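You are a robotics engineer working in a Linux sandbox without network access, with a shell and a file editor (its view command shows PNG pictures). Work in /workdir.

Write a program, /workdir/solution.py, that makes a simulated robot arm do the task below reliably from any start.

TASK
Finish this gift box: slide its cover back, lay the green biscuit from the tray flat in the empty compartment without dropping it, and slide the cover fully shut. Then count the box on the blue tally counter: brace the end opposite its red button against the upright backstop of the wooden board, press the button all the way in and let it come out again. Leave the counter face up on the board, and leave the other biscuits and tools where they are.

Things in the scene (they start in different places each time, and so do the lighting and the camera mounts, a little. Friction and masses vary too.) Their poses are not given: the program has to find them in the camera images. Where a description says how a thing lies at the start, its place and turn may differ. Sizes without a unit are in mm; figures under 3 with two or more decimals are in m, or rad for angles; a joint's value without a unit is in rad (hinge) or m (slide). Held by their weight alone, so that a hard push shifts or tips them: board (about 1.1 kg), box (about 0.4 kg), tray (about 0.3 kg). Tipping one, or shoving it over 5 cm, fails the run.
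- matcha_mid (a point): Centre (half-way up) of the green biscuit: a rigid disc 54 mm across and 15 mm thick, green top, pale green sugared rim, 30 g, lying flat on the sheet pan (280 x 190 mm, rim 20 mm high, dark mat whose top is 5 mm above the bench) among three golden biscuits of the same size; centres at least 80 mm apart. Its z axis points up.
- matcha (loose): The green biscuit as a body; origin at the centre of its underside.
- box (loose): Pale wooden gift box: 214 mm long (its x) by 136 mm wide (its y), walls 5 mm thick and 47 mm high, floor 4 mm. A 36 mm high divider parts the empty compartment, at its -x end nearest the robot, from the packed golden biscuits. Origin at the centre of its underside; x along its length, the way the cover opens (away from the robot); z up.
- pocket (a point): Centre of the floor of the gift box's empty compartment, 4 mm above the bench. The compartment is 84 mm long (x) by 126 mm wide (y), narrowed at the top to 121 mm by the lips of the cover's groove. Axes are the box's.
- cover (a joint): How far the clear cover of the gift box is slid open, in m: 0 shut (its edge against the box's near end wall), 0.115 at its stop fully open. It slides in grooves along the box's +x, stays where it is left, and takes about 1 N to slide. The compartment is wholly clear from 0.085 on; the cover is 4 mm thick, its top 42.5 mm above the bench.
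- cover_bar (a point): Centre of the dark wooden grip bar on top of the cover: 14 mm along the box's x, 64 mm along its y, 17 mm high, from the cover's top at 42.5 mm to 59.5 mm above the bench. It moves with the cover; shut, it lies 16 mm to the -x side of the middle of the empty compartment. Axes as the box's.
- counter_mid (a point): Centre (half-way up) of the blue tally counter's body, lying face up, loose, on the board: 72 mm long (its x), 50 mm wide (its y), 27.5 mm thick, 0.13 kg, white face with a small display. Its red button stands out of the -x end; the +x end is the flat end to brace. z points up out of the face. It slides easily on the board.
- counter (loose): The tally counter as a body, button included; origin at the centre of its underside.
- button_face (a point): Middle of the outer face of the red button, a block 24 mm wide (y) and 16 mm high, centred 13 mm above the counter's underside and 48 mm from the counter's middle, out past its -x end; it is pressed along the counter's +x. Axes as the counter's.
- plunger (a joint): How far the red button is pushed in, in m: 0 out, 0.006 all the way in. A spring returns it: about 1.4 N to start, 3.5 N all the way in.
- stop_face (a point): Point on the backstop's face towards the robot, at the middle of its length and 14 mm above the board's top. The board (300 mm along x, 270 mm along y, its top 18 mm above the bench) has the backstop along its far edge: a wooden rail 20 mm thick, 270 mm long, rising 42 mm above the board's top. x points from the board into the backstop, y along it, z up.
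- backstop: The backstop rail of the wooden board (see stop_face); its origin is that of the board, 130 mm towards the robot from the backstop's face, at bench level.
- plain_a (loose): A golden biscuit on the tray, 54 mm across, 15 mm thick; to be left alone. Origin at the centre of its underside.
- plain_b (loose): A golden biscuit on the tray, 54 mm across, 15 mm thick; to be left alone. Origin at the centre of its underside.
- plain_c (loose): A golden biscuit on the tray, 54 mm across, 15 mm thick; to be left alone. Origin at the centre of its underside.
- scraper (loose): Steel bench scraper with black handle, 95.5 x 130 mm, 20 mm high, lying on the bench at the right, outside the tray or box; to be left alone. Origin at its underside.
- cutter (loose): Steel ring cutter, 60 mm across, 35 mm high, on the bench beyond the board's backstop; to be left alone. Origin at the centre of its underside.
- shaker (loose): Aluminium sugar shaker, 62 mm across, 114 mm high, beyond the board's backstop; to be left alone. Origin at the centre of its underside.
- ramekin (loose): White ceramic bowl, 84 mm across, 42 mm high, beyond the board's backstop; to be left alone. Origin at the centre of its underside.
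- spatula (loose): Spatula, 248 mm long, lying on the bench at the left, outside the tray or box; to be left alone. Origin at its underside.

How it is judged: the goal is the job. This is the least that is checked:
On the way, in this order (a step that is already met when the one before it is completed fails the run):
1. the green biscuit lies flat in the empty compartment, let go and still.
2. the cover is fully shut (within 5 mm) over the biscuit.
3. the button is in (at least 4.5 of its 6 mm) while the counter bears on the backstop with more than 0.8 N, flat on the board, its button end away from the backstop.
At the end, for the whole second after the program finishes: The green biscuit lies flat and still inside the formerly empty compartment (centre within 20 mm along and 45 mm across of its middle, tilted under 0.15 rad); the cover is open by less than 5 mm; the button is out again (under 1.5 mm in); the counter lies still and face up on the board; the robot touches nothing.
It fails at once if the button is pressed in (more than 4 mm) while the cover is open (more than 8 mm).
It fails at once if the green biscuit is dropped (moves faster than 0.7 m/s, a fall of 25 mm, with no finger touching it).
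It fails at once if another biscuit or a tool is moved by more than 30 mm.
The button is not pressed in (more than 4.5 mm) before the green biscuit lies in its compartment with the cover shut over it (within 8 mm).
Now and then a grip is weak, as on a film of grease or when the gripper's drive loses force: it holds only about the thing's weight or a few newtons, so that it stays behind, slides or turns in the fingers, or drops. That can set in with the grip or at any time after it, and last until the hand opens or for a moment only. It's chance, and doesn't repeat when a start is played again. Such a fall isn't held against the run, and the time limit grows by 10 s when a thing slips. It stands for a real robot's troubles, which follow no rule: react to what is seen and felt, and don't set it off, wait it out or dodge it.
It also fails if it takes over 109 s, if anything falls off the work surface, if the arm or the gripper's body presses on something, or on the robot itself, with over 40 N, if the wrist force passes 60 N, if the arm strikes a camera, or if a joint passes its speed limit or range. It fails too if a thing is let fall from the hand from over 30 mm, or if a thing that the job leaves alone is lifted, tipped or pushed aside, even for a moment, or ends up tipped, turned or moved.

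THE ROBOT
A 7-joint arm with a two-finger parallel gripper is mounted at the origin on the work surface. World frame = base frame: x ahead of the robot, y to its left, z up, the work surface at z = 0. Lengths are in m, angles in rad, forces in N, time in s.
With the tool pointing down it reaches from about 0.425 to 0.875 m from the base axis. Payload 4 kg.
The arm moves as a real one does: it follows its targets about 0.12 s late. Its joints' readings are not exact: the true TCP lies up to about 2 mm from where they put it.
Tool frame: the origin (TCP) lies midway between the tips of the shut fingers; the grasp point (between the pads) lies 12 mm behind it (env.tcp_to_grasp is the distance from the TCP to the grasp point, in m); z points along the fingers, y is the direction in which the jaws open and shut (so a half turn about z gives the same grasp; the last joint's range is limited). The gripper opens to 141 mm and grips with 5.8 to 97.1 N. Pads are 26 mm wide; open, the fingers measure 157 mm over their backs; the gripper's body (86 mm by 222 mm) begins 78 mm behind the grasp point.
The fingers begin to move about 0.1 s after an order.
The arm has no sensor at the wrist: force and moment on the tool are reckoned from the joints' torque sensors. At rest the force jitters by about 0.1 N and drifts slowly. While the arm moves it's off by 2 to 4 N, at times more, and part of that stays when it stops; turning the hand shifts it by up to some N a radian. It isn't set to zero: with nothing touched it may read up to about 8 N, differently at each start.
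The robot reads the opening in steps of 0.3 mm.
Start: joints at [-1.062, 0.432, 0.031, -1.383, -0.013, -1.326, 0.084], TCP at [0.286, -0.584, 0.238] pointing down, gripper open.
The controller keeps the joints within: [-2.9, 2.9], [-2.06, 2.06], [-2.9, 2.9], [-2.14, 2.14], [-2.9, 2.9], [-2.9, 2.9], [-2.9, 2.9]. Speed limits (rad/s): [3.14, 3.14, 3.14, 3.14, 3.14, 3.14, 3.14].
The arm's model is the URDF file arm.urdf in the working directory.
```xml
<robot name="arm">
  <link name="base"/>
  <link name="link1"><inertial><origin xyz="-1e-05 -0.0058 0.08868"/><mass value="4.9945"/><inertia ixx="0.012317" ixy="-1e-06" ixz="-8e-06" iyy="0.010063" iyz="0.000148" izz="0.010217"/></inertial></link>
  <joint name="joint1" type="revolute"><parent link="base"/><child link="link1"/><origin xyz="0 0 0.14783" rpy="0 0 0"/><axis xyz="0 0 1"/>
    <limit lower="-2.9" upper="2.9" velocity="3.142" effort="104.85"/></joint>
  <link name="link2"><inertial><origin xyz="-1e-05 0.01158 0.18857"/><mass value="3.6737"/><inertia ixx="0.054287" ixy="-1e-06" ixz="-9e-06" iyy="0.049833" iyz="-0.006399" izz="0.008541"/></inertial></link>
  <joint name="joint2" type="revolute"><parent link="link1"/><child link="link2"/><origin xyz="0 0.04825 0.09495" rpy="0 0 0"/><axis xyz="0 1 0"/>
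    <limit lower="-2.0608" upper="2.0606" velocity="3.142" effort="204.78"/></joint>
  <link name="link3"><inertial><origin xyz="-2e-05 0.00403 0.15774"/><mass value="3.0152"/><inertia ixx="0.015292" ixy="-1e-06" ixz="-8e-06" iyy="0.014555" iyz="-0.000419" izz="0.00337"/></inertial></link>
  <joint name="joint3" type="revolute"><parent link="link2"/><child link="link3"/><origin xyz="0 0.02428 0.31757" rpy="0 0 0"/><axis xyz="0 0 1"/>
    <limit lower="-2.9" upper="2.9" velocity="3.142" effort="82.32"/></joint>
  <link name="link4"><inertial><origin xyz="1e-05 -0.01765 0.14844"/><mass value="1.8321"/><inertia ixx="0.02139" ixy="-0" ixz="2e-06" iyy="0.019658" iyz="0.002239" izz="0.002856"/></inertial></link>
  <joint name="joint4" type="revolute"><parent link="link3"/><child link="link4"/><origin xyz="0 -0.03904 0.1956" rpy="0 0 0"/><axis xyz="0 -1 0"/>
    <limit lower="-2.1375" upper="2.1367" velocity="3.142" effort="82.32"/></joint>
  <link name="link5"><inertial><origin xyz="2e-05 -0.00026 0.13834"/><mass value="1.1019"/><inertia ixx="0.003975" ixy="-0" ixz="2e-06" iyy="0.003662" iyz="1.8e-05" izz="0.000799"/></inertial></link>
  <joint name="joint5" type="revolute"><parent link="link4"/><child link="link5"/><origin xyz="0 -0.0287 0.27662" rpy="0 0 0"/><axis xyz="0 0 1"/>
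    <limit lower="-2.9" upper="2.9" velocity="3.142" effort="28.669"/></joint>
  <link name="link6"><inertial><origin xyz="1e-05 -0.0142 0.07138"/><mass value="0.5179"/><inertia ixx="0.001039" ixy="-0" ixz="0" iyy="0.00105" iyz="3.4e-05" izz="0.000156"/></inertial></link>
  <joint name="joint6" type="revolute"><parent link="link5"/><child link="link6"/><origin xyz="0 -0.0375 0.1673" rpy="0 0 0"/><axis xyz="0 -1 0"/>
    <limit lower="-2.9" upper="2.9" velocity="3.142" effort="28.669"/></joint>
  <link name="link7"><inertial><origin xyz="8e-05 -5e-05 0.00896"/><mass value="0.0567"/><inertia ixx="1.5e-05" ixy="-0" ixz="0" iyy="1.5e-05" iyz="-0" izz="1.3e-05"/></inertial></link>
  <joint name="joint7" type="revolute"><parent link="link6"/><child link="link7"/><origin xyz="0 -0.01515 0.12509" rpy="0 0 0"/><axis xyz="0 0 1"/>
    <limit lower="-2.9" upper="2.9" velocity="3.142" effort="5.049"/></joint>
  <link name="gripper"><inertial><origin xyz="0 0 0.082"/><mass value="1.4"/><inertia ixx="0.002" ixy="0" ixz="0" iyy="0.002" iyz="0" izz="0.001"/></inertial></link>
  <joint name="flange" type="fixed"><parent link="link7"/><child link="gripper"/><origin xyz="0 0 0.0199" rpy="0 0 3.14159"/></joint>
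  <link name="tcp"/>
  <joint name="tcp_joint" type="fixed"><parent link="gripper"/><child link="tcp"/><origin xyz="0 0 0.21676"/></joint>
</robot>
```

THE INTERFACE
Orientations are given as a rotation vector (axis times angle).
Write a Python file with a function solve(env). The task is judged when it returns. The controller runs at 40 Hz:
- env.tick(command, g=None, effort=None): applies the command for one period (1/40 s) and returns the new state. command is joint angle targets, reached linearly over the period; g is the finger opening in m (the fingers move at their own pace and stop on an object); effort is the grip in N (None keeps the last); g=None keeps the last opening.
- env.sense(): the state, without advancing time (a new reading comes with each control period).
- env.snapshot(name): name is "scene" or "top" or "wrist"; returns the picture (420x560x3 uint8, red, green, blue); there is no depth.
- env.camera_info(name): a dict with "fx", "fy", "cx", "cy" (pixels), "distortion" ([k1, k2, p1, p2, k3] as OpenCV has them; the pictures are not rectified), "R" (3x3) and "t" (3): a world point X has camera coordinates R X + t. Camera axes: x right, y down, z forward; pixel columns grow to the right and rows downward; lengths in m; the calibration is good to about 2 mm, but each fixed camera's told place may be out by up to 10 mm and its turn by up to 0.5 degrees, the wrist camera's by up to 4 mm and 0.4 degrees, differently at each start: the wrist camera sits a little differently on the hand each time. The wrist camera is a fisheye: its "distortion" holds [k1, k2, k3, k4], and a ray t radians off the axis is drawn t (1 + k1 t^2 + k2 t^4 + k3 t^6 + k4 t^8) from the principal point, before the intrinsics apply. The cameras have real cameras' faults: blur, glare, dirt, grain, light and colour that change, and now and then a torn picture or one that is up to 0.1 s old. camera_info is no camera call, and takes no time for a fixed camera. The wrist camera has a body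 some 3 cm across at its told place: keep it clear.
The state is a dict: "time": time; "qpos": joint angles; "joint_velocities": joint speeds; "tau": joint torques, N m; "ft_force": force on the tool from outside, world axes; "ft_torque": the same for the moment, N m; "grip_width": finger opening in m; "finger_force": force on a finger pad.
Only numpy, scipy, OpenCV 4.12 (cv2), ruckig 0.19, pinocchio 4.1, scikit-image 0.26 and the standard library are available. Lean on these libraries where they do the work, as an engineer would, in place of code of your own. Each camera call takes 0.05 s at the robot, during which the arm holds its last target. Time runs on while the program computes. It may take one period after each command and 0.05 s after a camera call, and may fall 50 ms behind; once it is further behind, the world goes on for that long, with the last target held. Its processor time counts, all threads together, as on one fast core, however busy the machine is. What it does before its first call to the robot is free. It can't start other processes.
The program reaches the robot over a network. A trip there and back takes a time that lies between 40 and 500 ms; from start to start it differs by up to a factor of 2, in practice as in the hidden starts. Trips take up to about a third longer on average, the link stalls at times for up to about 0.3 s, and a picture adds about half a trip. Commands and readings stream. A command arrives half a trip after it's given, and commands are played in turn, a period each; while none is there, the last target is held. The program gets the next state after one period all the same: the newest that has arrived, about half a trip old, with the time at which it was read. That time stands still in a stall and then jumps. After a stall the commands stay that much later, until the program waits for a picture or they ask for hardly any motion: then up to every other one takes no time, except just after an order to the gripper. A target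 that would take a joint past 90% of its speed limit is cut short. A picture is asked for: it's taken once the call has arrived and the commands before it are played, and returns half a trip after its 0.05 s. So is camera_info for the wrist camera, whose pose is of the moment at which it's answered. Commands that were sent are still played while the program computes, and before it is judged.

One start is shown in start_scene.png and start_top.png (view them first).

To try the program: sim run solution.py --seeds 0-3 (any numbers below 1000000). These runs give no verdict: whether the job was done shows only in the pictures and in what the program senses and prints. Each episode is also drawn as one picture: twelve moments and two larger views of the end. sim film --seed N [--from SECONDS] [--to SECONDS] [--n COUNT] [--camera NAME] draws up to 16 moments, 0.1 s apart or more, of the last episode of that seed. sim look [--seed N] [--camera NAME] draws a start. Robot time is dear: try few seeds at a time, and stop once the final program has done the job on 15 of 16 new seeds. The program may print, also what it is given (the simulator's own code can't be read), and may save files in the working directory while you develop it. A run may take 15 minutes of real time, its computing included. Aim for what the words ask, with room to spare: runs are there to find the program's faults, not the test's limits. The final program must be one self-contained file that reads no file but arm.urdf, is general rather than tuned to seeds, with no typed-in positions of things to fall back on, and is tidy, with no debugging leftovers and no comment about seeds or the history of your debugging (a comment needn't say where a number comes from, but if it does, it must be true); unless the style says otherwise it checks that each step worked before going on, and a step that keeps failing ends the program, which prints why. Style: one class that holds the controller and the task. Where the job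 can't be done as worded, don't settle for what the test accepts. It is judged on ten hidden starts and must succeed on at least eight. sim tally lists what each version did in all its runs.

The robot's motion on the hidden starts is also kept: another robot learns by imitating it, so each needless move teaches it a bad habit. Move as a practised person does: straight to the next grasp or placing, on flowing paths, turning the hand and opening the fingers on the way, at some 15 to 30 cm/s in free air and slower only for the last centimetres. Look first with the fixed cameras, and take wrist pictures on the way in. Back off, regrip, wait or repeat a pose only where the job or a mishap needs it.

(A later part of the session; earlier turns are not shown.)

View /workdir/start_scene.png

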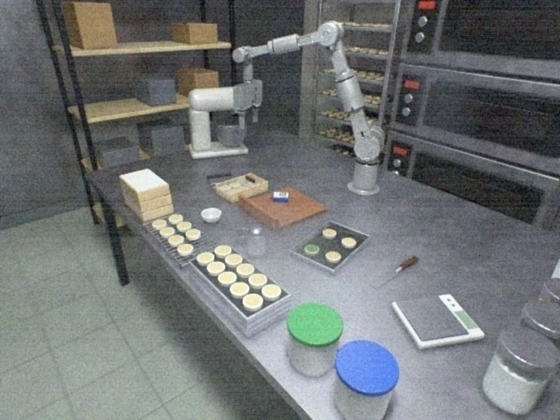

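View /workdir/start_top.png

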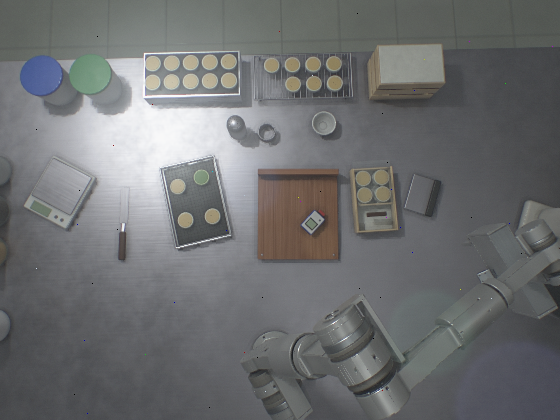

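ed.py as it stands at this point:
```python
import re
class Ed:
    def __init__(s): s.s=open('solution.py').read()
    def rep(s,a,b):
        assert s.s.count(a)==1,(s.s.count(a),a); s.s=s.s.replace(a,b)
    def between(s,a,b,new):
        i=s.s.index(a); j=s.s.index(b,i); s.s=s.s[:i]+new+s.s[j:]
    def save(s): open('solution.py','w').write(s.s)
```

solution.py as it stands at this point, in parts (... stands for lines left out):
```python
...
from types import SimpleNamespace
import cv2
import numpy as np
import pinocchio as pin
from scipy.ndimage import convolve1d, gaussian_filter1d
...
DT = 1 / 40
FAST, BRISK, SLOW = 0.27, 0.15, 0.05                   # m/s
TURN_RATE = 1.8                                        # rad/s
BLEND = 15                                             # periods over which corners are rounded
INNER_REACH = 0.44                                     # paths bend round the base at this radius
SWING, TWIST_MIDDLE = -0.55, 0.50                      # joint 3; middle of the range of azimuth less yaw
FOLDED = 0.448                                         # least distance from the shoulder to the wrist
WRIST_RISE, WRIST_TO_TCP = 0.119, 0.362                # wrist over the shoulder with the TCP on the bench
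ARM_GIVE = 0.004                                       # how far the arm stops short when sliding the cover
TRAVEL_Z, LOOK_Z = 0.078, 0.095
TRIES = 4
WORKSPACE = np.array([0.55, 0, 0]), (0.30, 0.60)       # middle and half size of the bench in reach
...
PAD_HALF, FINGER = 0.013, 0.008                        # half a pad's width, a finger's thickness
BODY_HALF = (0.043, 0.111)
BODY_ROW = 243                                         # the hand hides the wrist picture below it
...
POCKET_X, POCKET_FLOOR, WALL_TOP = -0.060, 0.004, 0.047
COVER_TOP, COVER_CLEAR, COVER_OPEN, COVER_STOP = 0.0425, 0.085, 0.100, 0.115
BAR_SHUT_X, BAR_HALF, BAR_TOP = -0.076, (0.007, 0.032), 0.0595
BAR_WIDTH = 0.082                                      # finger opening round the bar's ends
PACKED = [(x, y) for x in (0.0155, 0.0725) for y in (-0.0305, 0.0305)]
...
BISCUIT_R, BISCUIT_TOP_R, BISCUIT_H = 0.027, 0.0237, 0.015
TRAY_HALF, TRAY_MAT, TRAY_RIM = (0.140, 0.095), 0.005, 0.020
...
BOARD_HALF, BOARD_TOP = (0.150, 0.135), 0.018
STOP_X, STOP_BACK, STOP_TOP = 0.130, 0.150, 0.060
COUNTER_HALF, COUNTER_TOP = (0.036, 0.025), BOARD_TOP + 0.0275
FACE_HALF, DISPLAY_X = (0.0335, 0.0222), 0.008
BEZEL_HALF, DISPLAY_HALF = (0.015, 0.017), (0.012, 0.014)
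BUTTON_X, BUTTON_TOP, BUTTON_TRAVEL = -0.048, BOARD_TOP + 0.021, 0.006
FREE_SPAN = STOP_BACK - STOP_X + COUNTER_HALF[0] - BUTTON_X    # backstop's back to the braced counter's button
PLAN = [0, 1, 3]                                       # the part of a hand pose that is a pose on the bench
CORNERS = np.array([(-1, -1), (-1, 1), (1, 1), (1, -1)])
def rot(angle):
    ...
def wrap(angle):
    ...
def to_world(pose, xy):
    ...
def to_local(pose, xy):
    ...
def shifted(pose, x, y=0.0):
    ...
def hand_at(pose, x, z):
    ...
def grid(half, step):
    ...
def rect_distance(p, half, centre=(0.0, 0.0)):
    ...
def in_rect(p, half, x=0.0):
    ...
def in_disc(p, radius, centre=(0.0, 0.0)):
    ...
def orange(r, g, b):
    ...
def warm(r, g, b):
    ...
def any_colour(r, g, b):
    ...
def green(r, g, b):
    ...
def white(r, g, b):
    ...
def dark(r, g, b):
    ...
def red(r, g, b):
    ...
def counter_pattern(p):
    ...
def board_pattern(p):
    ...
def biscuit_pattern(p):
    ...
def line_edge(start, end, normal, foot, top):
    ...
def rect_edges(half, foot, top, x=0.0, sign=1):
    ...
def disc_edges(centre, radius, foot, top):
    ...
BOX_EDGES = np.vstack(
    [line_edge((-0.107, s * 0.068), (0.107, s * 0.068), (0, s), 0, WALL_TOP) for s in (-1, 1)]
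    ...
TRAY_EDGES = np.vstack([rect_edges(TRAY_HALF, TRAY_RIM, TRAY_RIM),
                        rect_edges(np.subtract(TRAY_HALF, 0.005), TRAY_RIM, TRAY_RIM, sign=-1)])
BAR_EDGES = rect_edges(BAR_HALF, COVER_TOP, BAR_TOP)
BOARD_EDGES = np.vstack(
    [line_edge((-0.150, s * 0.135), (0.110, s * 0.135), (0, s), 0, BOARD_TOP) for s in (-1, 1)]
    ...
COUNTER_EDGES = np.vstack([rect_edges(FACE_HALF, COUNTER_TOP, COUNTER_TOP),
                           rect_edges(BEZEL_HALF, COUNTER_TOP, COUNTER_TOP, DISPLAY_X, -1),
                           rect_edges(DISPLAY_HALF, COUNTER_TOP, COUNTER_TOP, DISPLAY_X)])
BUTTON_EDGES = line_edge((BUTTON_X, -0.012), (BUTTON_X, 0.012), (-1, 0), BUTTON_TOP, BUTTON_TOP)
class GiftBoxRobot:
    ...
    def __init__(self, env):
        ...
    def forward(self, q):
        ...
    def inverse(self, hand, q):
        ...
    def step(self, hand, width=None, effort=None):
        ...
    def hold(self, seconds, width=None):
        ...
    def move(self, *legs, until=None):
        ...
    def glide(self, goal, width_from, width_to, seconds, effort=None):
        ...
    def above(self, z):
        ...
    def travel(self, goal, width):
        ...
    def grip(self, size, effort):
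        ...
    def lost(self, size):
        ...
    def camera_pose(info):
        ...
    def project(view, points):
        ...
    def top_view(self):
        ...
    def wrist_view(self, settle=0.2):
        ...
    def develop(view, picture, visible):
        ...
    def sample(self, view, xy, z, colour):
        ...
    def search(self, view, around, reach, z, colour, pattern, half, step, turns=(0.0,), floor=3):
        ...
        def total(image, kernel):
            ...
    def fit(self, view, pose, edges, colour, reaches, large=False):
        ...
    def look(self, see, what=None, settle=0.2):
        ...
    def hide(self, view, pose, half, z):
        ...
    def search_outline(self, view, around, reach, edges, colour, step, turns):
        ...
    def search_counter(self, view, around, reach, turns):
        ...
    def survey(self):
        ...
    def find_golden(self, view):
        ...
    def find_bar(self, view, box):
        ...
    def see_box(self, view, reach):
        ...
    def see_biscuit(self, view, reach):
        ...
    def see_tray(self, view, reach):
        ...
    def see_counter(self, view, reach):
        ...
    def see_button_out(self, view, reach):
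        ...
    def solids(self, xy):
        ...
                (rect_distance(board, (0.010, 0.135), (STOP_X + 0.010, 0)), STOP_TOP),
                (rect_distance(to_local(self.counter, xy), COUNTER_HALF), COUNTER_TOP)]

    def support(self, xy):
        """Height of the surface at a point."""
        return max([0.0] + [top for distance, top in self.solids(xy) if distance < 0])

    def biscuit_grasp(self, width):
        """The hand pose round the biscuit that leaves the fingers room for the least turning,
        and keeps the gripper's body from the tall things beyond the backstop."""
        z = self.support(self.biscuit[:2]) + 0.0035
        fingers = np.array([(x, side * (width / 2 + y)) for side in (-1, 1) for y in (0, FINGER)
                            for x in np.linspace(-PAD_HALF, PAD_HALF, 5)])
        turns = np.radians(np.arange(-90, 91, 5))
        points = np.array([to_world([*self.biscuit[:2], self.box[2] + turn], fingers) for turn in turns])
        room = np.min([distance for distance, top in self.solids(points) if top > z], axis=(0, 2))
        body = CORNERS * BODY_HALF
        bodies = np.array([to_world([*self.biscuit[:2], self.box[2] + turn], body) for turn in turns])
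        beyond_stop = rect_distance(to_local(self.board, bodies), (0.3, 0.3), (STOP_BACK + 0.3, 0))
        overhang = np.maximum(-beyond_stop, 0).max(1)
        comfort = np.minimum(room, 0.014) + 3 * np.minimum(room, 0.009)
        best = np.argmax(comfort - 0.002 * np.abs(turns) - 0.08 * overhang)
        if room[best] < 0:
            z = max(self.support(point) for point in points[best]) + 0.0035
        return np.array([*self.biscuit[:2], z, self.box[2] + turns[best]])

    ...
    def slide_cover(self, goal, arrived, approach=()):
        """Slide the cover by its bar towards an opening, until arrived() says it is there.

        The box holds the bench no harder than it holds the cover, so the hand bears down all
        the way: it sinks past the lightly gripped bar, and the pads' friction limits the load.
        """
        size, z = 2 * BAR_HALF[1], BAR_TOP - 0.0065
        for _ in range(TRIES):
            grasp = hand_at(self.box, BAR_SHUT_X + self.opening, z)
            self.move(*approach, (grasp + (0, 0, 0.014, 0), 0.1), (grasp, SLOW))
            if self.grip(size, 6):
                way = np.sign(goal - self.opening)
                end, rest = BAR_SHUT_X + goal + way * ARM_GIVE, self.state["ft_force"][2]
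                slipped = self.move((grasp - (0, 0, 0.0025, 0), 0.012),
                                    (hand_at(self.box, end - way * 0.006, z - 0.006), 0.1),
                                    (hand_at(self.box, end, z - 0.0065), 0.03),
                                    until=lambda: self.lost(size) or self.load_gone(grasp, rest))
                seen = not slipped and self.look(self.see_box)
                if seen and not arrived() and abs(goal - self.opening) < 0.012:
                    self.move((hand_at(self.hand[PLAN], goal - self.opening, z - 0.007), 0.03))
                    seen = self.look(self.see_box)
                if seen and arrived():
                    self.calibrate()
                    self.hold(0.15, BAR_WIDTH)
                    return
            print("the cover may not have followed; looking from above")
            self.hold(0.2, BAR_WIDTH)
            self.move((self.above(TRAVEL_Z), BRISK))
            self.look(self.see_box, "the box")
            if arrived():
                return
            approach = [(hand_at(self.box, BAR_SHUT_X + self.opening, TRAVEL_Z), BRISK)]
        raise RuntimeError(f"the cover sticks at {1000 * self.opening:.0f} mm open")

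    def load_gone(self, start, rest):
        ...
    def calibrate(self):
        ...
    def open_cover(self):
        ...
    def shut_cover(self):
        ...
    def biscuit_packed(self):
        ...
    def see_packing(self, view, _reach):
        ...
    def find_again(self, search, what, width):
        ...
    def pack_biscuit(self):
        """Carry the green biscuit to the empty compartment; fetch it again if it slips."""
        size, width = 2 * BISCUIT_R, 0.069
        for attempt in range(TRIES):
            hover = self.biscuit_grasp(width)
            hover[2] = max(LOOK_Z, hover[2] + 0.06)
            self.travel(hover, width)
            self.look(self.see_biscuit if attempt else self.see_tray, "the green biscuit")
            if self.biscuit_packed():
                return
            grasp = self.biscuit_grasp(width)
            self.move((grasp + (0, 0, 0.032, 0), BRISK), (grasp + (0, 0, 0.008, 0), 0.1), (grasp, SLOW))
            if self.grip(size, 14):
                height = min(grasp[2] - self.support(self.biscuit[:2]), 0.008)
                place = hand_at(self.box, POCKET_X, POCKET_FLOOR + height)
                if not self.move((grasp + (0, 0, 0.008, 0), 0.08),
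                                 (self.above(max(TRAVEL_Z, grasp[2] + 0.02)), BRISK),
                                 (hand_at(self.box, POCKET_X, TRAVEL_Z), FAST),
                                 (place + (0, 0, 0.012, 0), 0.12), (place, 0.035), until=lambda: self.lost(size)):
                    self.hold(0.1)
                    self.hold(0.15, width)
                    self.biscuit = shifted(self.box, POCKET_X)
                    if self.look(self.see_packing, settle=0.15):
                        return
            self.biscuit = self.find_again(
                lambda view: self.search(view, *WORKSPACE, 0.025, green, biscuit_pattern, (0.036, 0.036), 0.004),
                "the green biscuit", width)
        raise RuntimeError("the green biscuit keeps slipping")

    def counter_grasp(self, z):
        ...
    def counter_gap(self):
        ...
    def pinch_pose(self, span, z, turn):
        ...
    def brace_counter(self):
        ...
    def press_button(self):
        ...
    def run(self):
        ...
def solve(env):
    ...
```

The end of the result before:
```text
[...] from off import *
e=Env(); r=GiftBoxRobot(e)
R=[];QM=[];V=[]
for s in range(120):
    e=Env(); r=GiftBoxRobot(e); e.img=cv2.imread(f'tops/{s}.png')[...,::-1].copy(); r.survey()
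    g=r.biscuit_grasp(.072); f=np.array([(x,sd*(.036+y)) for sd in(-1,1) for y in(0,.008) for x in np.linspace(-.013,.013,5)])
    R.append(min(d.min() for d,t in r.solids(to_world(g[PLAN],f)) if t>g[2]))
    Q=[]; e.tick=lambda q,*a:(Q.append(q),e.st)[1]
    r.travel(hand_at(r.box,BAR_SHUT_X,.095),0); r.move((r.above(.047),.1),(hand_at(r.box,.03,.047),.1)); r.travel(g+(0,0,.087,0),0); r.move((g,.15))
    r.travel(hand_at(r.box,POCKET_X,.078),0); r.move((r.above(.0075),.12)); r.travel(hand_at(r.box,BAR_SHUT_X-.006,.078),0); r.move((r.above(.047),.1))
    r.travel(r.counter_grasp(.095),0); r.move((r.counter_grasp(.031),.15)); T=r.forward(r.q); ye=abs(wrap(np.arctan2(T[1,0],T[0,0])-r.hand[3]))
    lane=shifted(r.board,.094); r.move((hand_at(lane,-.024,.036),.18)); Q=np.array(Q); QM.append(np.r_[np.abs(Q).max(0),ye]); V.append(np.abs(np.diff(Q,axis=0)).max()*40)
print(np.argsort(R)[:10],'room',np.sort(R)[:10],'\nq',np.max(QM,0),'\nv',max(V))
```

```bash
cd /workdir && cat > e9.py <<'EOF'
from ed import Ed
e=Ed()
e.rep('''    def biscuit_grasp(self, width):
        """The hand pose round the biscuit that leaves the fingers room for the least turning,
        and keeps the gripper's body from the tall things beyond the backstop."""''','''    def biscuit_grasp(self, width, poised=False):
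        """The hand pose round the biscuit that leaves the fingers room for the least turning,
        and keeps the gripper's body from the tall things beyond the backstop.

        A hand that is already poised over the biscuit turns again only for a clear gain.
        """''')
e.rep('''        best = np.argmax(comfort - 0.002 * np.abs(turns) - 0.08 * overhang)''','''        turning = np.abs(turns) + 2 * poised * np.abs(self.box[2] + turns - self.hand[3])
        best = np.argmax(comfort - 0.002 * turning - 0.08 * overhang)''')
e.rep('''            grasp = self.biscuit_grasp(width)
''','''            grasp = self.biscuit_grasp(width, poised=True)
''')
e.save()
EOF
python3 e9.py; cat fl.py show.py; ls data | wc -l
```

```text
from off import *
import sys
k,ph,t0,t1,n=sys.argv[1],sys.argv[2],float(sys.argv[3]),float(sys.argv[4]),int(sys.argv[5])
r=GiftBoxRobot(Env()); D=pickle.load(open(f'data/r_{k}.pkl','rb'))
L=[l for l in D['L'] if t0<=l[2]['time']<=t1]
for i in range(0,len(L)-n,n):
    p,h,s,q=L[i]; F=np.mean([l[2]['ft_force'] for l in L[i:i+n]],0)
    print('%.2f'%s['time'],(h[:3]*1000).round(1),(r.forward(s['qpos'])[:3,3]*1000).round(1),F.round(2),round(s['finger_force'],2),round(s['grip_width'],4))
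from off import *
import sys
rows=[]
for k in sys.argv[1:]:
    D=pickle.load(open(f'data/r_{k}.pkl','rb')); ims=[];last=None
    for s in D['shots']:
        if s['name']!='wrist' or (last is not None and np.allclose(last,s['hand'])): continue
        last=s['hand']; ims.append(cv2.resize(s['img'][90:270,190:370],None,fx=2.3,fy=2.3,interpolation=cv2.INTER_CUBIC))
    while len(ims)%5: ims.append(ims[0]*0)
    rows+=[np.hstack(ims[i:i+5]) for i in range(0,len(ims),5)]
cv2.imwrite('m.png',np.vstack(rows)[...,::-1])
21
```

```bash
cd /workdir && cat > e10.py <<'EOF'
from ed import Ed
e=Ed()
e.rep('''                if seen and not arrived() and abs(goal - self.opening) < 0.012:
                    self.move((hand_at(self.hand[PLAN], goal - self.opening, z - 0.007), 0.03))
                    seen = self.look(self.see_box)
                if seen and arrived():
''','''                left, at_stop = goal - self.opening, False
                if seen and not arrived() and abs(left) < 0.012:
                    self.move((hand_at(self.hand[PLAN], left, z - 0.007), 0.03))
                    seen = self.look(self.see_box)
                    at_stop = abs(left) < 0.008 and abs(goal - self.opening - left) < 0.001
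                if seen and (arrived() or at_stop):
''')
e.rep('''the pads' friction limits the load.
        """
        size, z = 2 * BAR_HALF[1]''','''the pads' friction limits the load.
        A cover that looks a little short but does not yield to a further push is at its stop.
        """
        size, z = 2 * BAR_HALF[1]''')
e.save()
EOF
python3 e10.py; cat solution.py wrap.py > dev.py; sim run dev.py --seeds 5003,5005,5007,5008
```

```text
seed 5003: ran (37.28 s, 0.82 s of it while the program computed)
  peaks (forces smoothed over 0.04 s; joint_speed as a share of its limit): {'wrist_N': 20.67, 'joint_speed': 0.58}
  printed:
    0.1 survey
    0.5 open_cover
      2.9 see_box True [0.85, 0.85, 0.49, 0.88, 1.0] (array([ 0.5078, -0.4389, -0.064 ]), 0.0059)
      grip True 0.063984 5.995078012347221
      6.7 see_box True [0.69, 0.85, 0.45, 0.75, 0.61] (array([ 0.5085, -0.4357, -0.0702]), 0.1012)
      calib 0.02
    cover opened to 101 mm
    6.9 pack_biscuit
      11.3 see_biscuit True [0.97, 0.92] (array([0.471, 0.394, 0.   ]), array([-0.0957,  0.8272]))
      grip True 0.053663999999999996 14.099111258983612
      18.6 see_box True [0.8, 0.83, 0.61, 0.96, 1.0] (array([ 0.5077, -0.4401, -0.0731]), 0.1024)
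      18.6 see_biscuit True [0.91, 0.73] (array([ 0.4485, -0.4346, -0.0702]), array([-0.0595,  0.0011]))
    biscuit laid (1, 1) mm from the compartment's middle
    18.6 shut_cover
      grip True 0.064242 1.0107922554016113
      23.2 see_box True [0.9, 0.81, 0.59, 0.93, 0.55] (array([ 0.5094, -0.4421, -0.0742]), -0.0024)
      calib 0.0201
    cover shut, seen at -2.4 mm
    23.4 brace_counter
      26.5 see_counter True [0.98, 0.99, 0.77, 1.0] (array([ 0.4933,  0.038 , -1.0841]), array([ 0.5345,  0.0356, -0.0695]), 0.1353, array([-0.0078, -0.002 ]))
      grip True 0.049794 20.007680654525757
      32.1 see_counter True [0.99, 0.94, 0.87, 1.0] (array([ 0.6288,  0.0257, -0.0757]), array([ 0.5363,  0.0342, -0.0631]), 0.0011, array([-0.0029,  0.0033]))
    32.1 press_button
      glide 0.11248799999999999 0.0
      glide 0.097782 7.992606237530708
      35.8 see_counter True [0.99, 0.92, 0.88, 1.0] (array([ 0.6295,  0.026 , -0.0729]), array([ 0.5362,  0.035 , -0.0632]), 0.0003, array([-0.0002,  0.0038]))
    button pressed 6.2 mm and out again
    DONE
    key 1840
seed 5005: ran (35.13 s, 0.87 s of it while the program computed)
  peaks (forces smoothed over 0.04 s; joint_speed as a share of its limit): {'wrist_N': 13.69, 'joint_speed': 0.58}
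  printed:
    0.1 survey
    0.3 open_cover
      3.3 see_box True [0.83, 0.88, 0.73, 0.98, 0.69] (array([ 0.5952, -0.3408,  0.0184]), 0.0213)
      grip True 0.063984 6.142809614539146
      6.8 see_box True [0.65, 0.8, 0.59, 0.9, 0.65] (array([ 0.5941, -0.3385,  0.0236]), 0.1054)
      calib 0.0174
    cover opened to 105 mm
    7.0 pack_biscuit
      10.9 see_biscuit True [0.92, 0.94] (array([0.462, 0.394, 0.   ]), array([-0.1148,  0.7349]))
      grip True 0.053663999999999996 14.004871845245361
      17.7 see_box True [0.8, 0.82, 0.63, 0.96, 1.0] (array([ 0.5941, -0.3412,  0.0348]), 0.1056)
      17.7 see_biscuit True [0.81, 0.71] (array([ 0.5361, -0.3404,  0.0236]), array([-0.0579,  0.0029]))
    biscuit laid (2, 3) mm from the compartment's middle
    17.7 shut_cover
      grip True 0.063984 6.140166521072388
      22.2 see_box True [0.91, 0.83, 0.67, 0.95, 0.55] (array([ 0.5956, -0.3429,  0.0352]), -0.0024)
      calib 0.0168
    cover shut, seen at -2.4 mm
    22.4 brace_counter
      25.1 see_counter True [0.92, 0.99, 0.85, 1.0] (array([0.55  , 0.0765, 0.0952]), array([ 0.5077, -0.0106, -0.005 ]), 0.0521, array([0.0079, 0.0079]))
      grip True 0.049794 20.006891191005707
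      30.2 see_counter True [0.99, 0.99, 0.88, 1.0] (array([0.5964, 0.056 , 0.0034]), array([ 0.5045, -0.0133, -0.0018]), 0.0023, array([ 0.0029, -0.0096]))
    30.2 press_button
      glide 0.10732799999999999 0.6489366665482521
      glide 0.098814 3.2158248871564865
      33.6 see_counter True [0.99, 0.97, 0.87, 1.0] (array([0.5983, 0.0575, 0.0101]), array([ 0.5042, -0.0126,  0.0029]), -0.0004, array([-0.0017, -0.0032]))
    button pressed 6.2 mm and out again
    DONE
    key 1100
seed 5007: ran (35.92 s, 0.84 s of it while the program computed)
  peaks (forces smoothed over 0.04 s; joint_speed as a share of its limit): {'wrist_N': 12.21, 'joint_speed': 0.7}
  printed:
    0.1 survey
    0.4 open_cover
      3.1 see_box True [0.72, 0.79, 0.41, 0.98, 0.53] (array([ 0.5792, -0.3765, -0.1732]), 0.0243)
      grip True 0.064242 0.37761926651000977
      6.5 see_box True [0.63, 0.75, 0.35, 0.97, 0.83] (array([ 0.5818, -0.3728, -0.1604]), 0.1011)
      calib 0.0218
    cover opened to 101 mm
    6.7 pack_biscuit
      10.6 see_biscuit True [0.27, 0.82] (array([0.528, 0.346, 0.   ]), array([-0.168 ,  0.7049]))
      grip True 0.053663999999999996 7.551532834768295
      17.5 see_box True [0.75, 0.84, 0.53, 0.99, 1.0] (array([ 0.5803, -0.3782, -0.1723]), 0.1021)
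      17.5 see_biscuit True [0.87, 0.82] (array([ 0.5223, -0.3651, -0.1604]), array([-0.0594,  0.003 ]))
    biscuit laid (1, 3) mm from the compartment's middle
    17.5 shut_cover
      grip True 0.06372599999999999 6.001963242888451
      22.0 see_box True [0.75, 0.63, 0.34, 0.97, 0.68] (array([ 0.5817, -0.3796, -0.1714]), -0.003)
      calib 0.0225
    cover shut, seen at -3.0 mm
    22.2 brace_counter
      24.8 see_counter True [0.75, 0.78, 0.74, 1.0] (array([ 0.5558,  0.0077, -2.4553]), array([ 0.5283,  0.0043, -0.0075]), 0.0665, array([-0.0071,  0.0009]))
      grip True 0.049794 13.18354144692421
      31.0 see_counter True [0.99, 0.96, 0.78, 0.97] (array([ 0.619 ,  0.0076, -0.0101]), array([ 0.5281,  0.0052, -0.0129]), 0.0031, array([-0.0004, -0.0073]))
    31.0 press_button
      glide 0.10758599999999999 0.7216578349471092
      glide 0.098298 2.9006455466151237
      34.5 see_counter True [0.98, 0.95, 0.75, 0.9] (array([ 0.6221,  0.0082, -0.0035]), array([ 0.5284,  0.0057, -0.0148]), 0.0004, array([-0.0007, -0.0025]))
    button pressed 6.2 mm and out again
    DONE
    key 3767
seed 5008: ran (35.94 s, 0.84 s of it while the program computed)
  peaks (forces smoothed over 0.04 s; joint_speed as a share of its limit): {'wrist_N': 12.05, 'joint_speed': 0.61}
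  printed:
    0.1 survey
    0.3 open_cover
      2.6 see_box True [0.92, 0.9, 0.68, 0.96, 0.81] (array([ 0.4196, -0.4113, -0.1005]), 0.0256)
      grip True 0.064242 0.013427835947368294
      6.1 see_box True [0.69, 0.81, 0.36, 0.78, 1.0] (array([ 0.4193, -0.4084, -0.1043]), 0.0944)
      calib 0.0196
    cover opened to 94 mm
    6.3 pack_biscuit
      10.6 see_biscuit True [0.94, 0.93] (array([0.499, 0.437, 0.   ]), array([-0.0087,  0.8508]))
      grip True 0.053663999999999996 7.5761499255895615
      17.8 see_box True [0.85, 0.86, 0.56, 0.74, 0.94] (array([ 0.4187, -0.4122, -0.1042]), 0.0961)
      17.8 see_biscuit True [0.85, 0.66] (array([ 0.3595, -0.4039, -0.1043]), array([-0.0597,  0.0021]))
    biscuit laid (0, 2) mm from the compartment's middle
    17.8 shut_cover
      grip True 0.063984 6.094572767615318
      22.2 see_box True [0.9, 0.91, 0.52, 0.96, 0.78] (array([ 0.4186, -0.4138, -0.103 ]), -0.0001)
      calib 0.0195
    cover shut, seen at -0.1 mm
    22.4 brace_counter
      25.1 see_counter True [0.99, 1.0, 0.84, 1.0] (array([ 0.5668, -0.0729, -2.0719]), array([ 0.5227, -0.0831,  0.0135]), 0.0498, array([-0.0092,  0.0113]))
      grip True 0.049794 19.965237379074097
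      31.1 see_counter True [0.98, 1.0, 0.86, 1.0] (array([ 0.6112, -0.0728,  0.028 ]), array([ 0.5233, -0.0824,  0.0146]), 0.0059, array([ 0.0005, -0.0094]))
    31.1 press_button
      glide 0.109134 0.0006393488729372621
      glide 0.098814 3.165150135755539
      34.5 see_counter True [0.99, 0.98, 0.86, 1.0] (array([ 0.6173, -0.0731,  0.0277]), array([ 0.5228, -0.0825,  0.0161]), -0.0007, array([-0.0002, -0.0009]))
    button pressed 6.2 mm and out again
    DONE
    key 0571
seed 5003 drawn, picture: /workdir/pics/film_41_5003.png
seed 5005 drawn, picture: /workdir/pics/film_41_5005.png
seed 5007 drawn, picture: /workdir/pics/film_41_5007.png
seed 5008 drawn, picture: /workdir/pics/film_41_5008.png
4 run
```

View /workdir/pics/film_41_5003.png

```bash
cd /workdir && awk 'length>120{print FILENAME": "FNR}' solution.py; python3 - <<'EOF'
import re,ast
s=open('solution.py').read()
t=ast.parse(s)
names=set()
for n in ast.walk(t):
    if isinstance(n,ast.FunctionDef): names.add(n.name)
    if isinstance(n,ast.Name) and isinstance(n.ctx,ast.Store): names.add(n.id)
print([n for n in names if len(re.findall(r'\b'+n+r'\b',s))<2])
EOF
python3 fl.py 1840 x 19 24 4; wc -l solution.py
```

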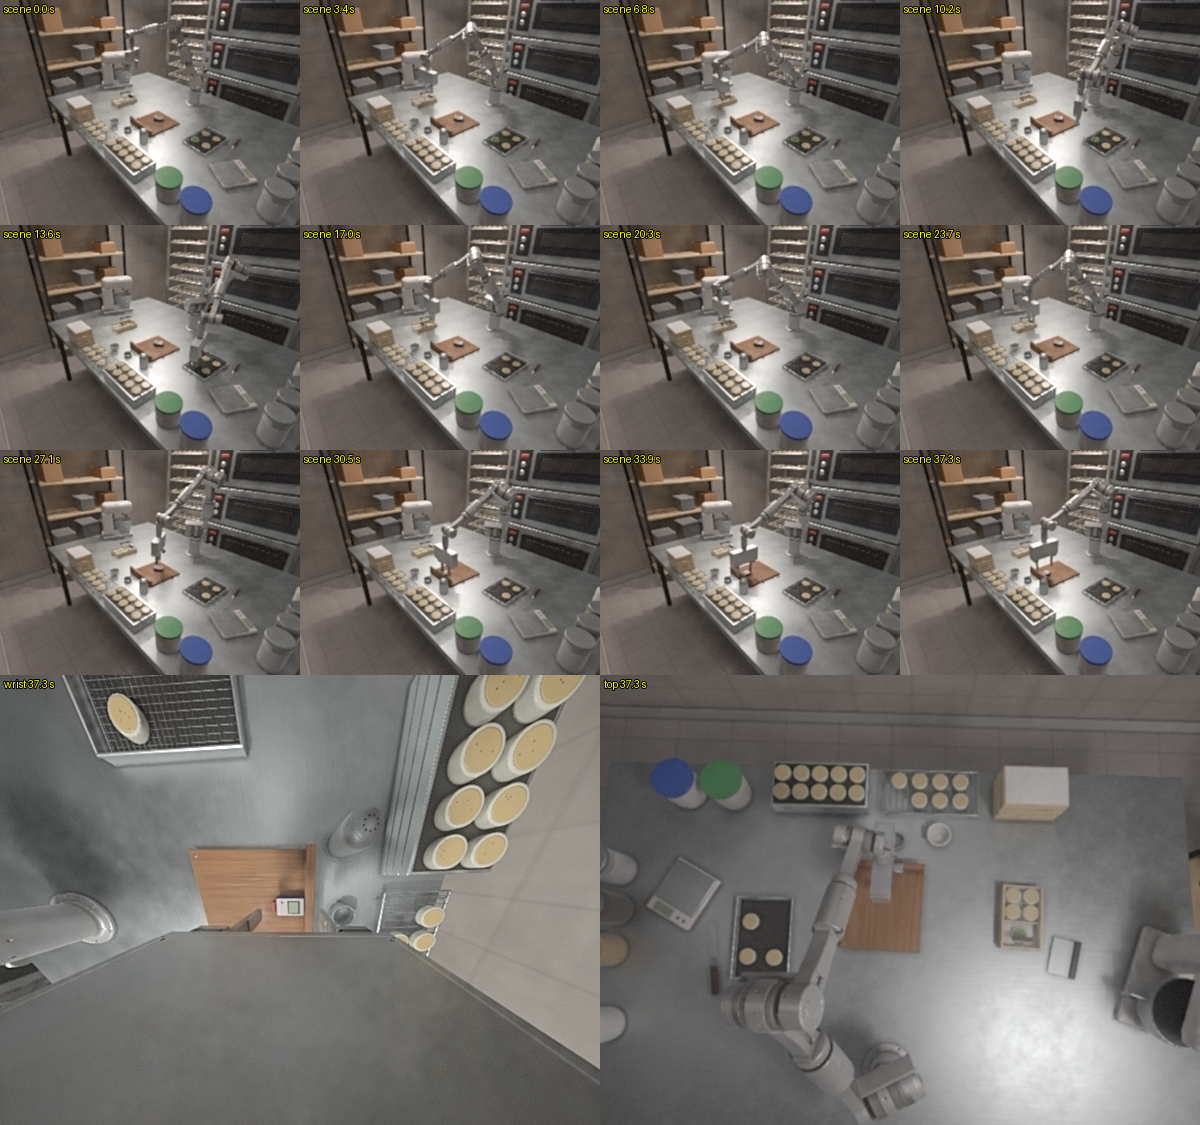

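```text
['__init__']
19.00 [ 448.5 -433.7   40.9] [ 448.2 -434.     7.4] [ 2.32  1.75 -0.17] 0.0 0.0689
19.12 [ 448.6 -433.7   55.7] [ 447.4 -433.     7.9] [ 4.35  1.96 -0.11] 0.0 0.0689
19.19 [ 450.3 -433.8   69. ] [ 445.7 -431.5   13.1] [4.02 2.17 0.49] 0.0 0.0689
19.30 [ 458.9 -434.7   76.4] [ 445.5 -431.1   28. ] [3.27 2.2  0.57] 0.0 0.0689
19.42 [ 474.2 -436.2   78. ] [ 447.7 -433.1   46.8] [4.11 2.13 0.86] 0.0 0.0689
19.51 [ 491.3 -437.8   78. ] [ 449.4 -434.1   60.7] [3.41 1.57 0.84] 0.0 0.0689
19.61 [ 508.4 -439.5   78. ] [ 452.8 -434.3   71.9] [2.13 1.32 0.67] 0.0 0.0689
19.70 [ 523.7 -441.    77.1] [ 462.9 -436.9   79. ] [3.19 2.47 1.78] 0.0 0.0766
19.82 [ 532.2 -441.8   72.9] [ 482.1 -438.4   81.6] [3.37 2.46 1.29] 0.0 0.0815
19.92 [ 534.  -442.    66.6] [ 499.2 -439.6   81.8] [3.47 1.98 1.44] 0.0 0.082
20.00 [ 534.1 -442.    61.2] [ 513.3 -440.8   81.6] [3.72 1.76 0.72] 0.0 0.082
20.12 [ 534.1 -442.    56.7] [ 530.3 -441.7   78.7] [4.32 2.19 2.07] 0.0 0.082
20.21 [ 534.1 -442.    53.9] [ 535.5 -439.7   72.7] [3.97 2.07 1.96] 0.0 0.082
20.30 [ 534.1 -442.    53. ] [ 534.5 -440.    66.5] [3.24 1.31 1.59] 0.0 0.082
20.40 [ 534.1 -442.    53. ] [ 535.  -441.7   61.7] [3.53 1.66 1.35] 0.0 0.082
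20.52 [ 534.1 -442.    53. ] [ 535.3 -443.8   56.6] [4.37 1.71 2.04] 0.0 0.082
20.60 [ 534.1 -442.    53. ] [ 534.3 -443.8   54.4] [3.62 1.79 1.64] 0.0 0.082
20.72 [ 534.1 -442.    53. ] [ 533.4 -443.9   53.4] [2.97 2.3  1.24] 0.0 0.081
20.82 [ 534.1 -442.    53. ] [ 533.2 -443.1   53.2] [3.56 3.3  1.86] 0.32 0.0699
20.92 [ 534.1 -442.    53. ] [ 533.5 -441.1   53. ] [3.82 1.54 1.24] 6.0 0.064
21.00 [ 534.1 -442.    52.8] [ 533.6 -441.1   53. ] [3.85 1.95 1.77] 6.01 0.064
21.12 [ 534.  -442.    52.1] [ 533.8 -441.1   53. ] [3.73 1.67 3.09] 6.01 0.064
21.22 [ 533.  -441.9   51.1] [ 534.1 -441.1   53. ] [3.57 1.76 3.27] 6.01 0.064
21.32 [ 528.  -441.6   50.4] [ 534.3 -441.1   53. ] [3.73 2.46 4.52] 6.01 0.064
21.40 [ 519.1 -440.9   50. ] [ 534.8 -441.2   52.8] [3.75 2.42 8.05] 6.01 0.064
21.51 [ 509.1 -440.2   49.6] [ 535.1 -441.2   52.6] [ 3.49  2.74 12.73] 6.02 0.064
21.61 [ 499.2 -439.5   49.3] [ 534.8 -441.2   50.4] [ 6.72  2.36 12.06] 6.04 0.064
21.71 [ 489.2 -438.7   49. ] [ 527.7 -440.9   49.3] [ 5.94  0.88 12.07] 6.04 0.064
21.78 [ 479.3 -438.    48.6] [ 521.  -440.6   49. ] [ 6.61  1.09 12.66] 6.04 0.064
21.88 [ 469.3 -437.3   48.3] [ 511.  -440.1   48.8] [ 5.8   1.45 12.57] 6.04 0.064
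22.01 [ 459.3 -436.5   47.9] [ 498.4 -439.5   48.4] [ 6.13  1.16 11.15] 6.04 0.064
22.08 [ 449.4 -435.8   47.6] [ 490.9 -439.1   48.2] [ 5.34  1.08 12.49] 6.04 0.064
22.20 [ 439.8 -435.1   47.3] [ 479.2 -438.6   47.9] [ 5.3   0.3  13.29] 6.04 0.064
22.32 [ 432.6 -434.6   47. ] [ 467.5 -438.    47.6] [ 5.2   0.96 12.27] 6.04 0.064
22.42 [ 428.7 -434.3   46.7] [ 458.  -437.6   47.3] [ 6.1  -0.12 12.58] 6.04 0.064
22.52 [ 426.7 -434.1   46.6] [ 448.3 -437.1   47.1] [ 5.38  0.56 12.28] 6.04 0.064
22.61 [ 426.  -434.1   46.5] [ 440.3 -436.8   46.7] [ 4.53  2.7  12.7 ] 6.04 0.064
22.72 [ 425.9 -434.1   46.5] [ 433.9 -436.5   46.2] [ 4.58  2.94 13.11] 6.03 0.064
22.82 [ 425.9 -434.1   46.5] [ 431.2 -436.4   46.1] [ 5.19  1.92 12.44] 6.04 0.064
23.32 [ 425.9 -434.1   46.5] [ 430.  -436.3   46. ] [ 5.66  0.41 12.19] 6.04 0.064
23.43 [ 425.9 -434.1   46.5] [ 430.  -436.3   46. ] [ 5.67  0.36 12.19] 6.04 0.064
23.52 [ 425.9 -434.1   46.8] [ 430.  -436.3   46. ] [ 5.65  0.36 12.19] 6.04 0.064
23.62 [ 425.9 -434.1   50.6] [ 429.7 -435.9   45.5] [3.47 1.94 0.74] 0.23 0.065
23.73 [ 426.  -433.9   60.7] [ 427.2 -433.2   44.5] [2.77 1.46 0.82] 0.0 0.0761
23.82 [ 426.7 -429.2   72.1] [ 426.9 -433.4   44.6] [ 3.92  1.99 -0.12] 0.0 0.0813
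853 solution.py
```

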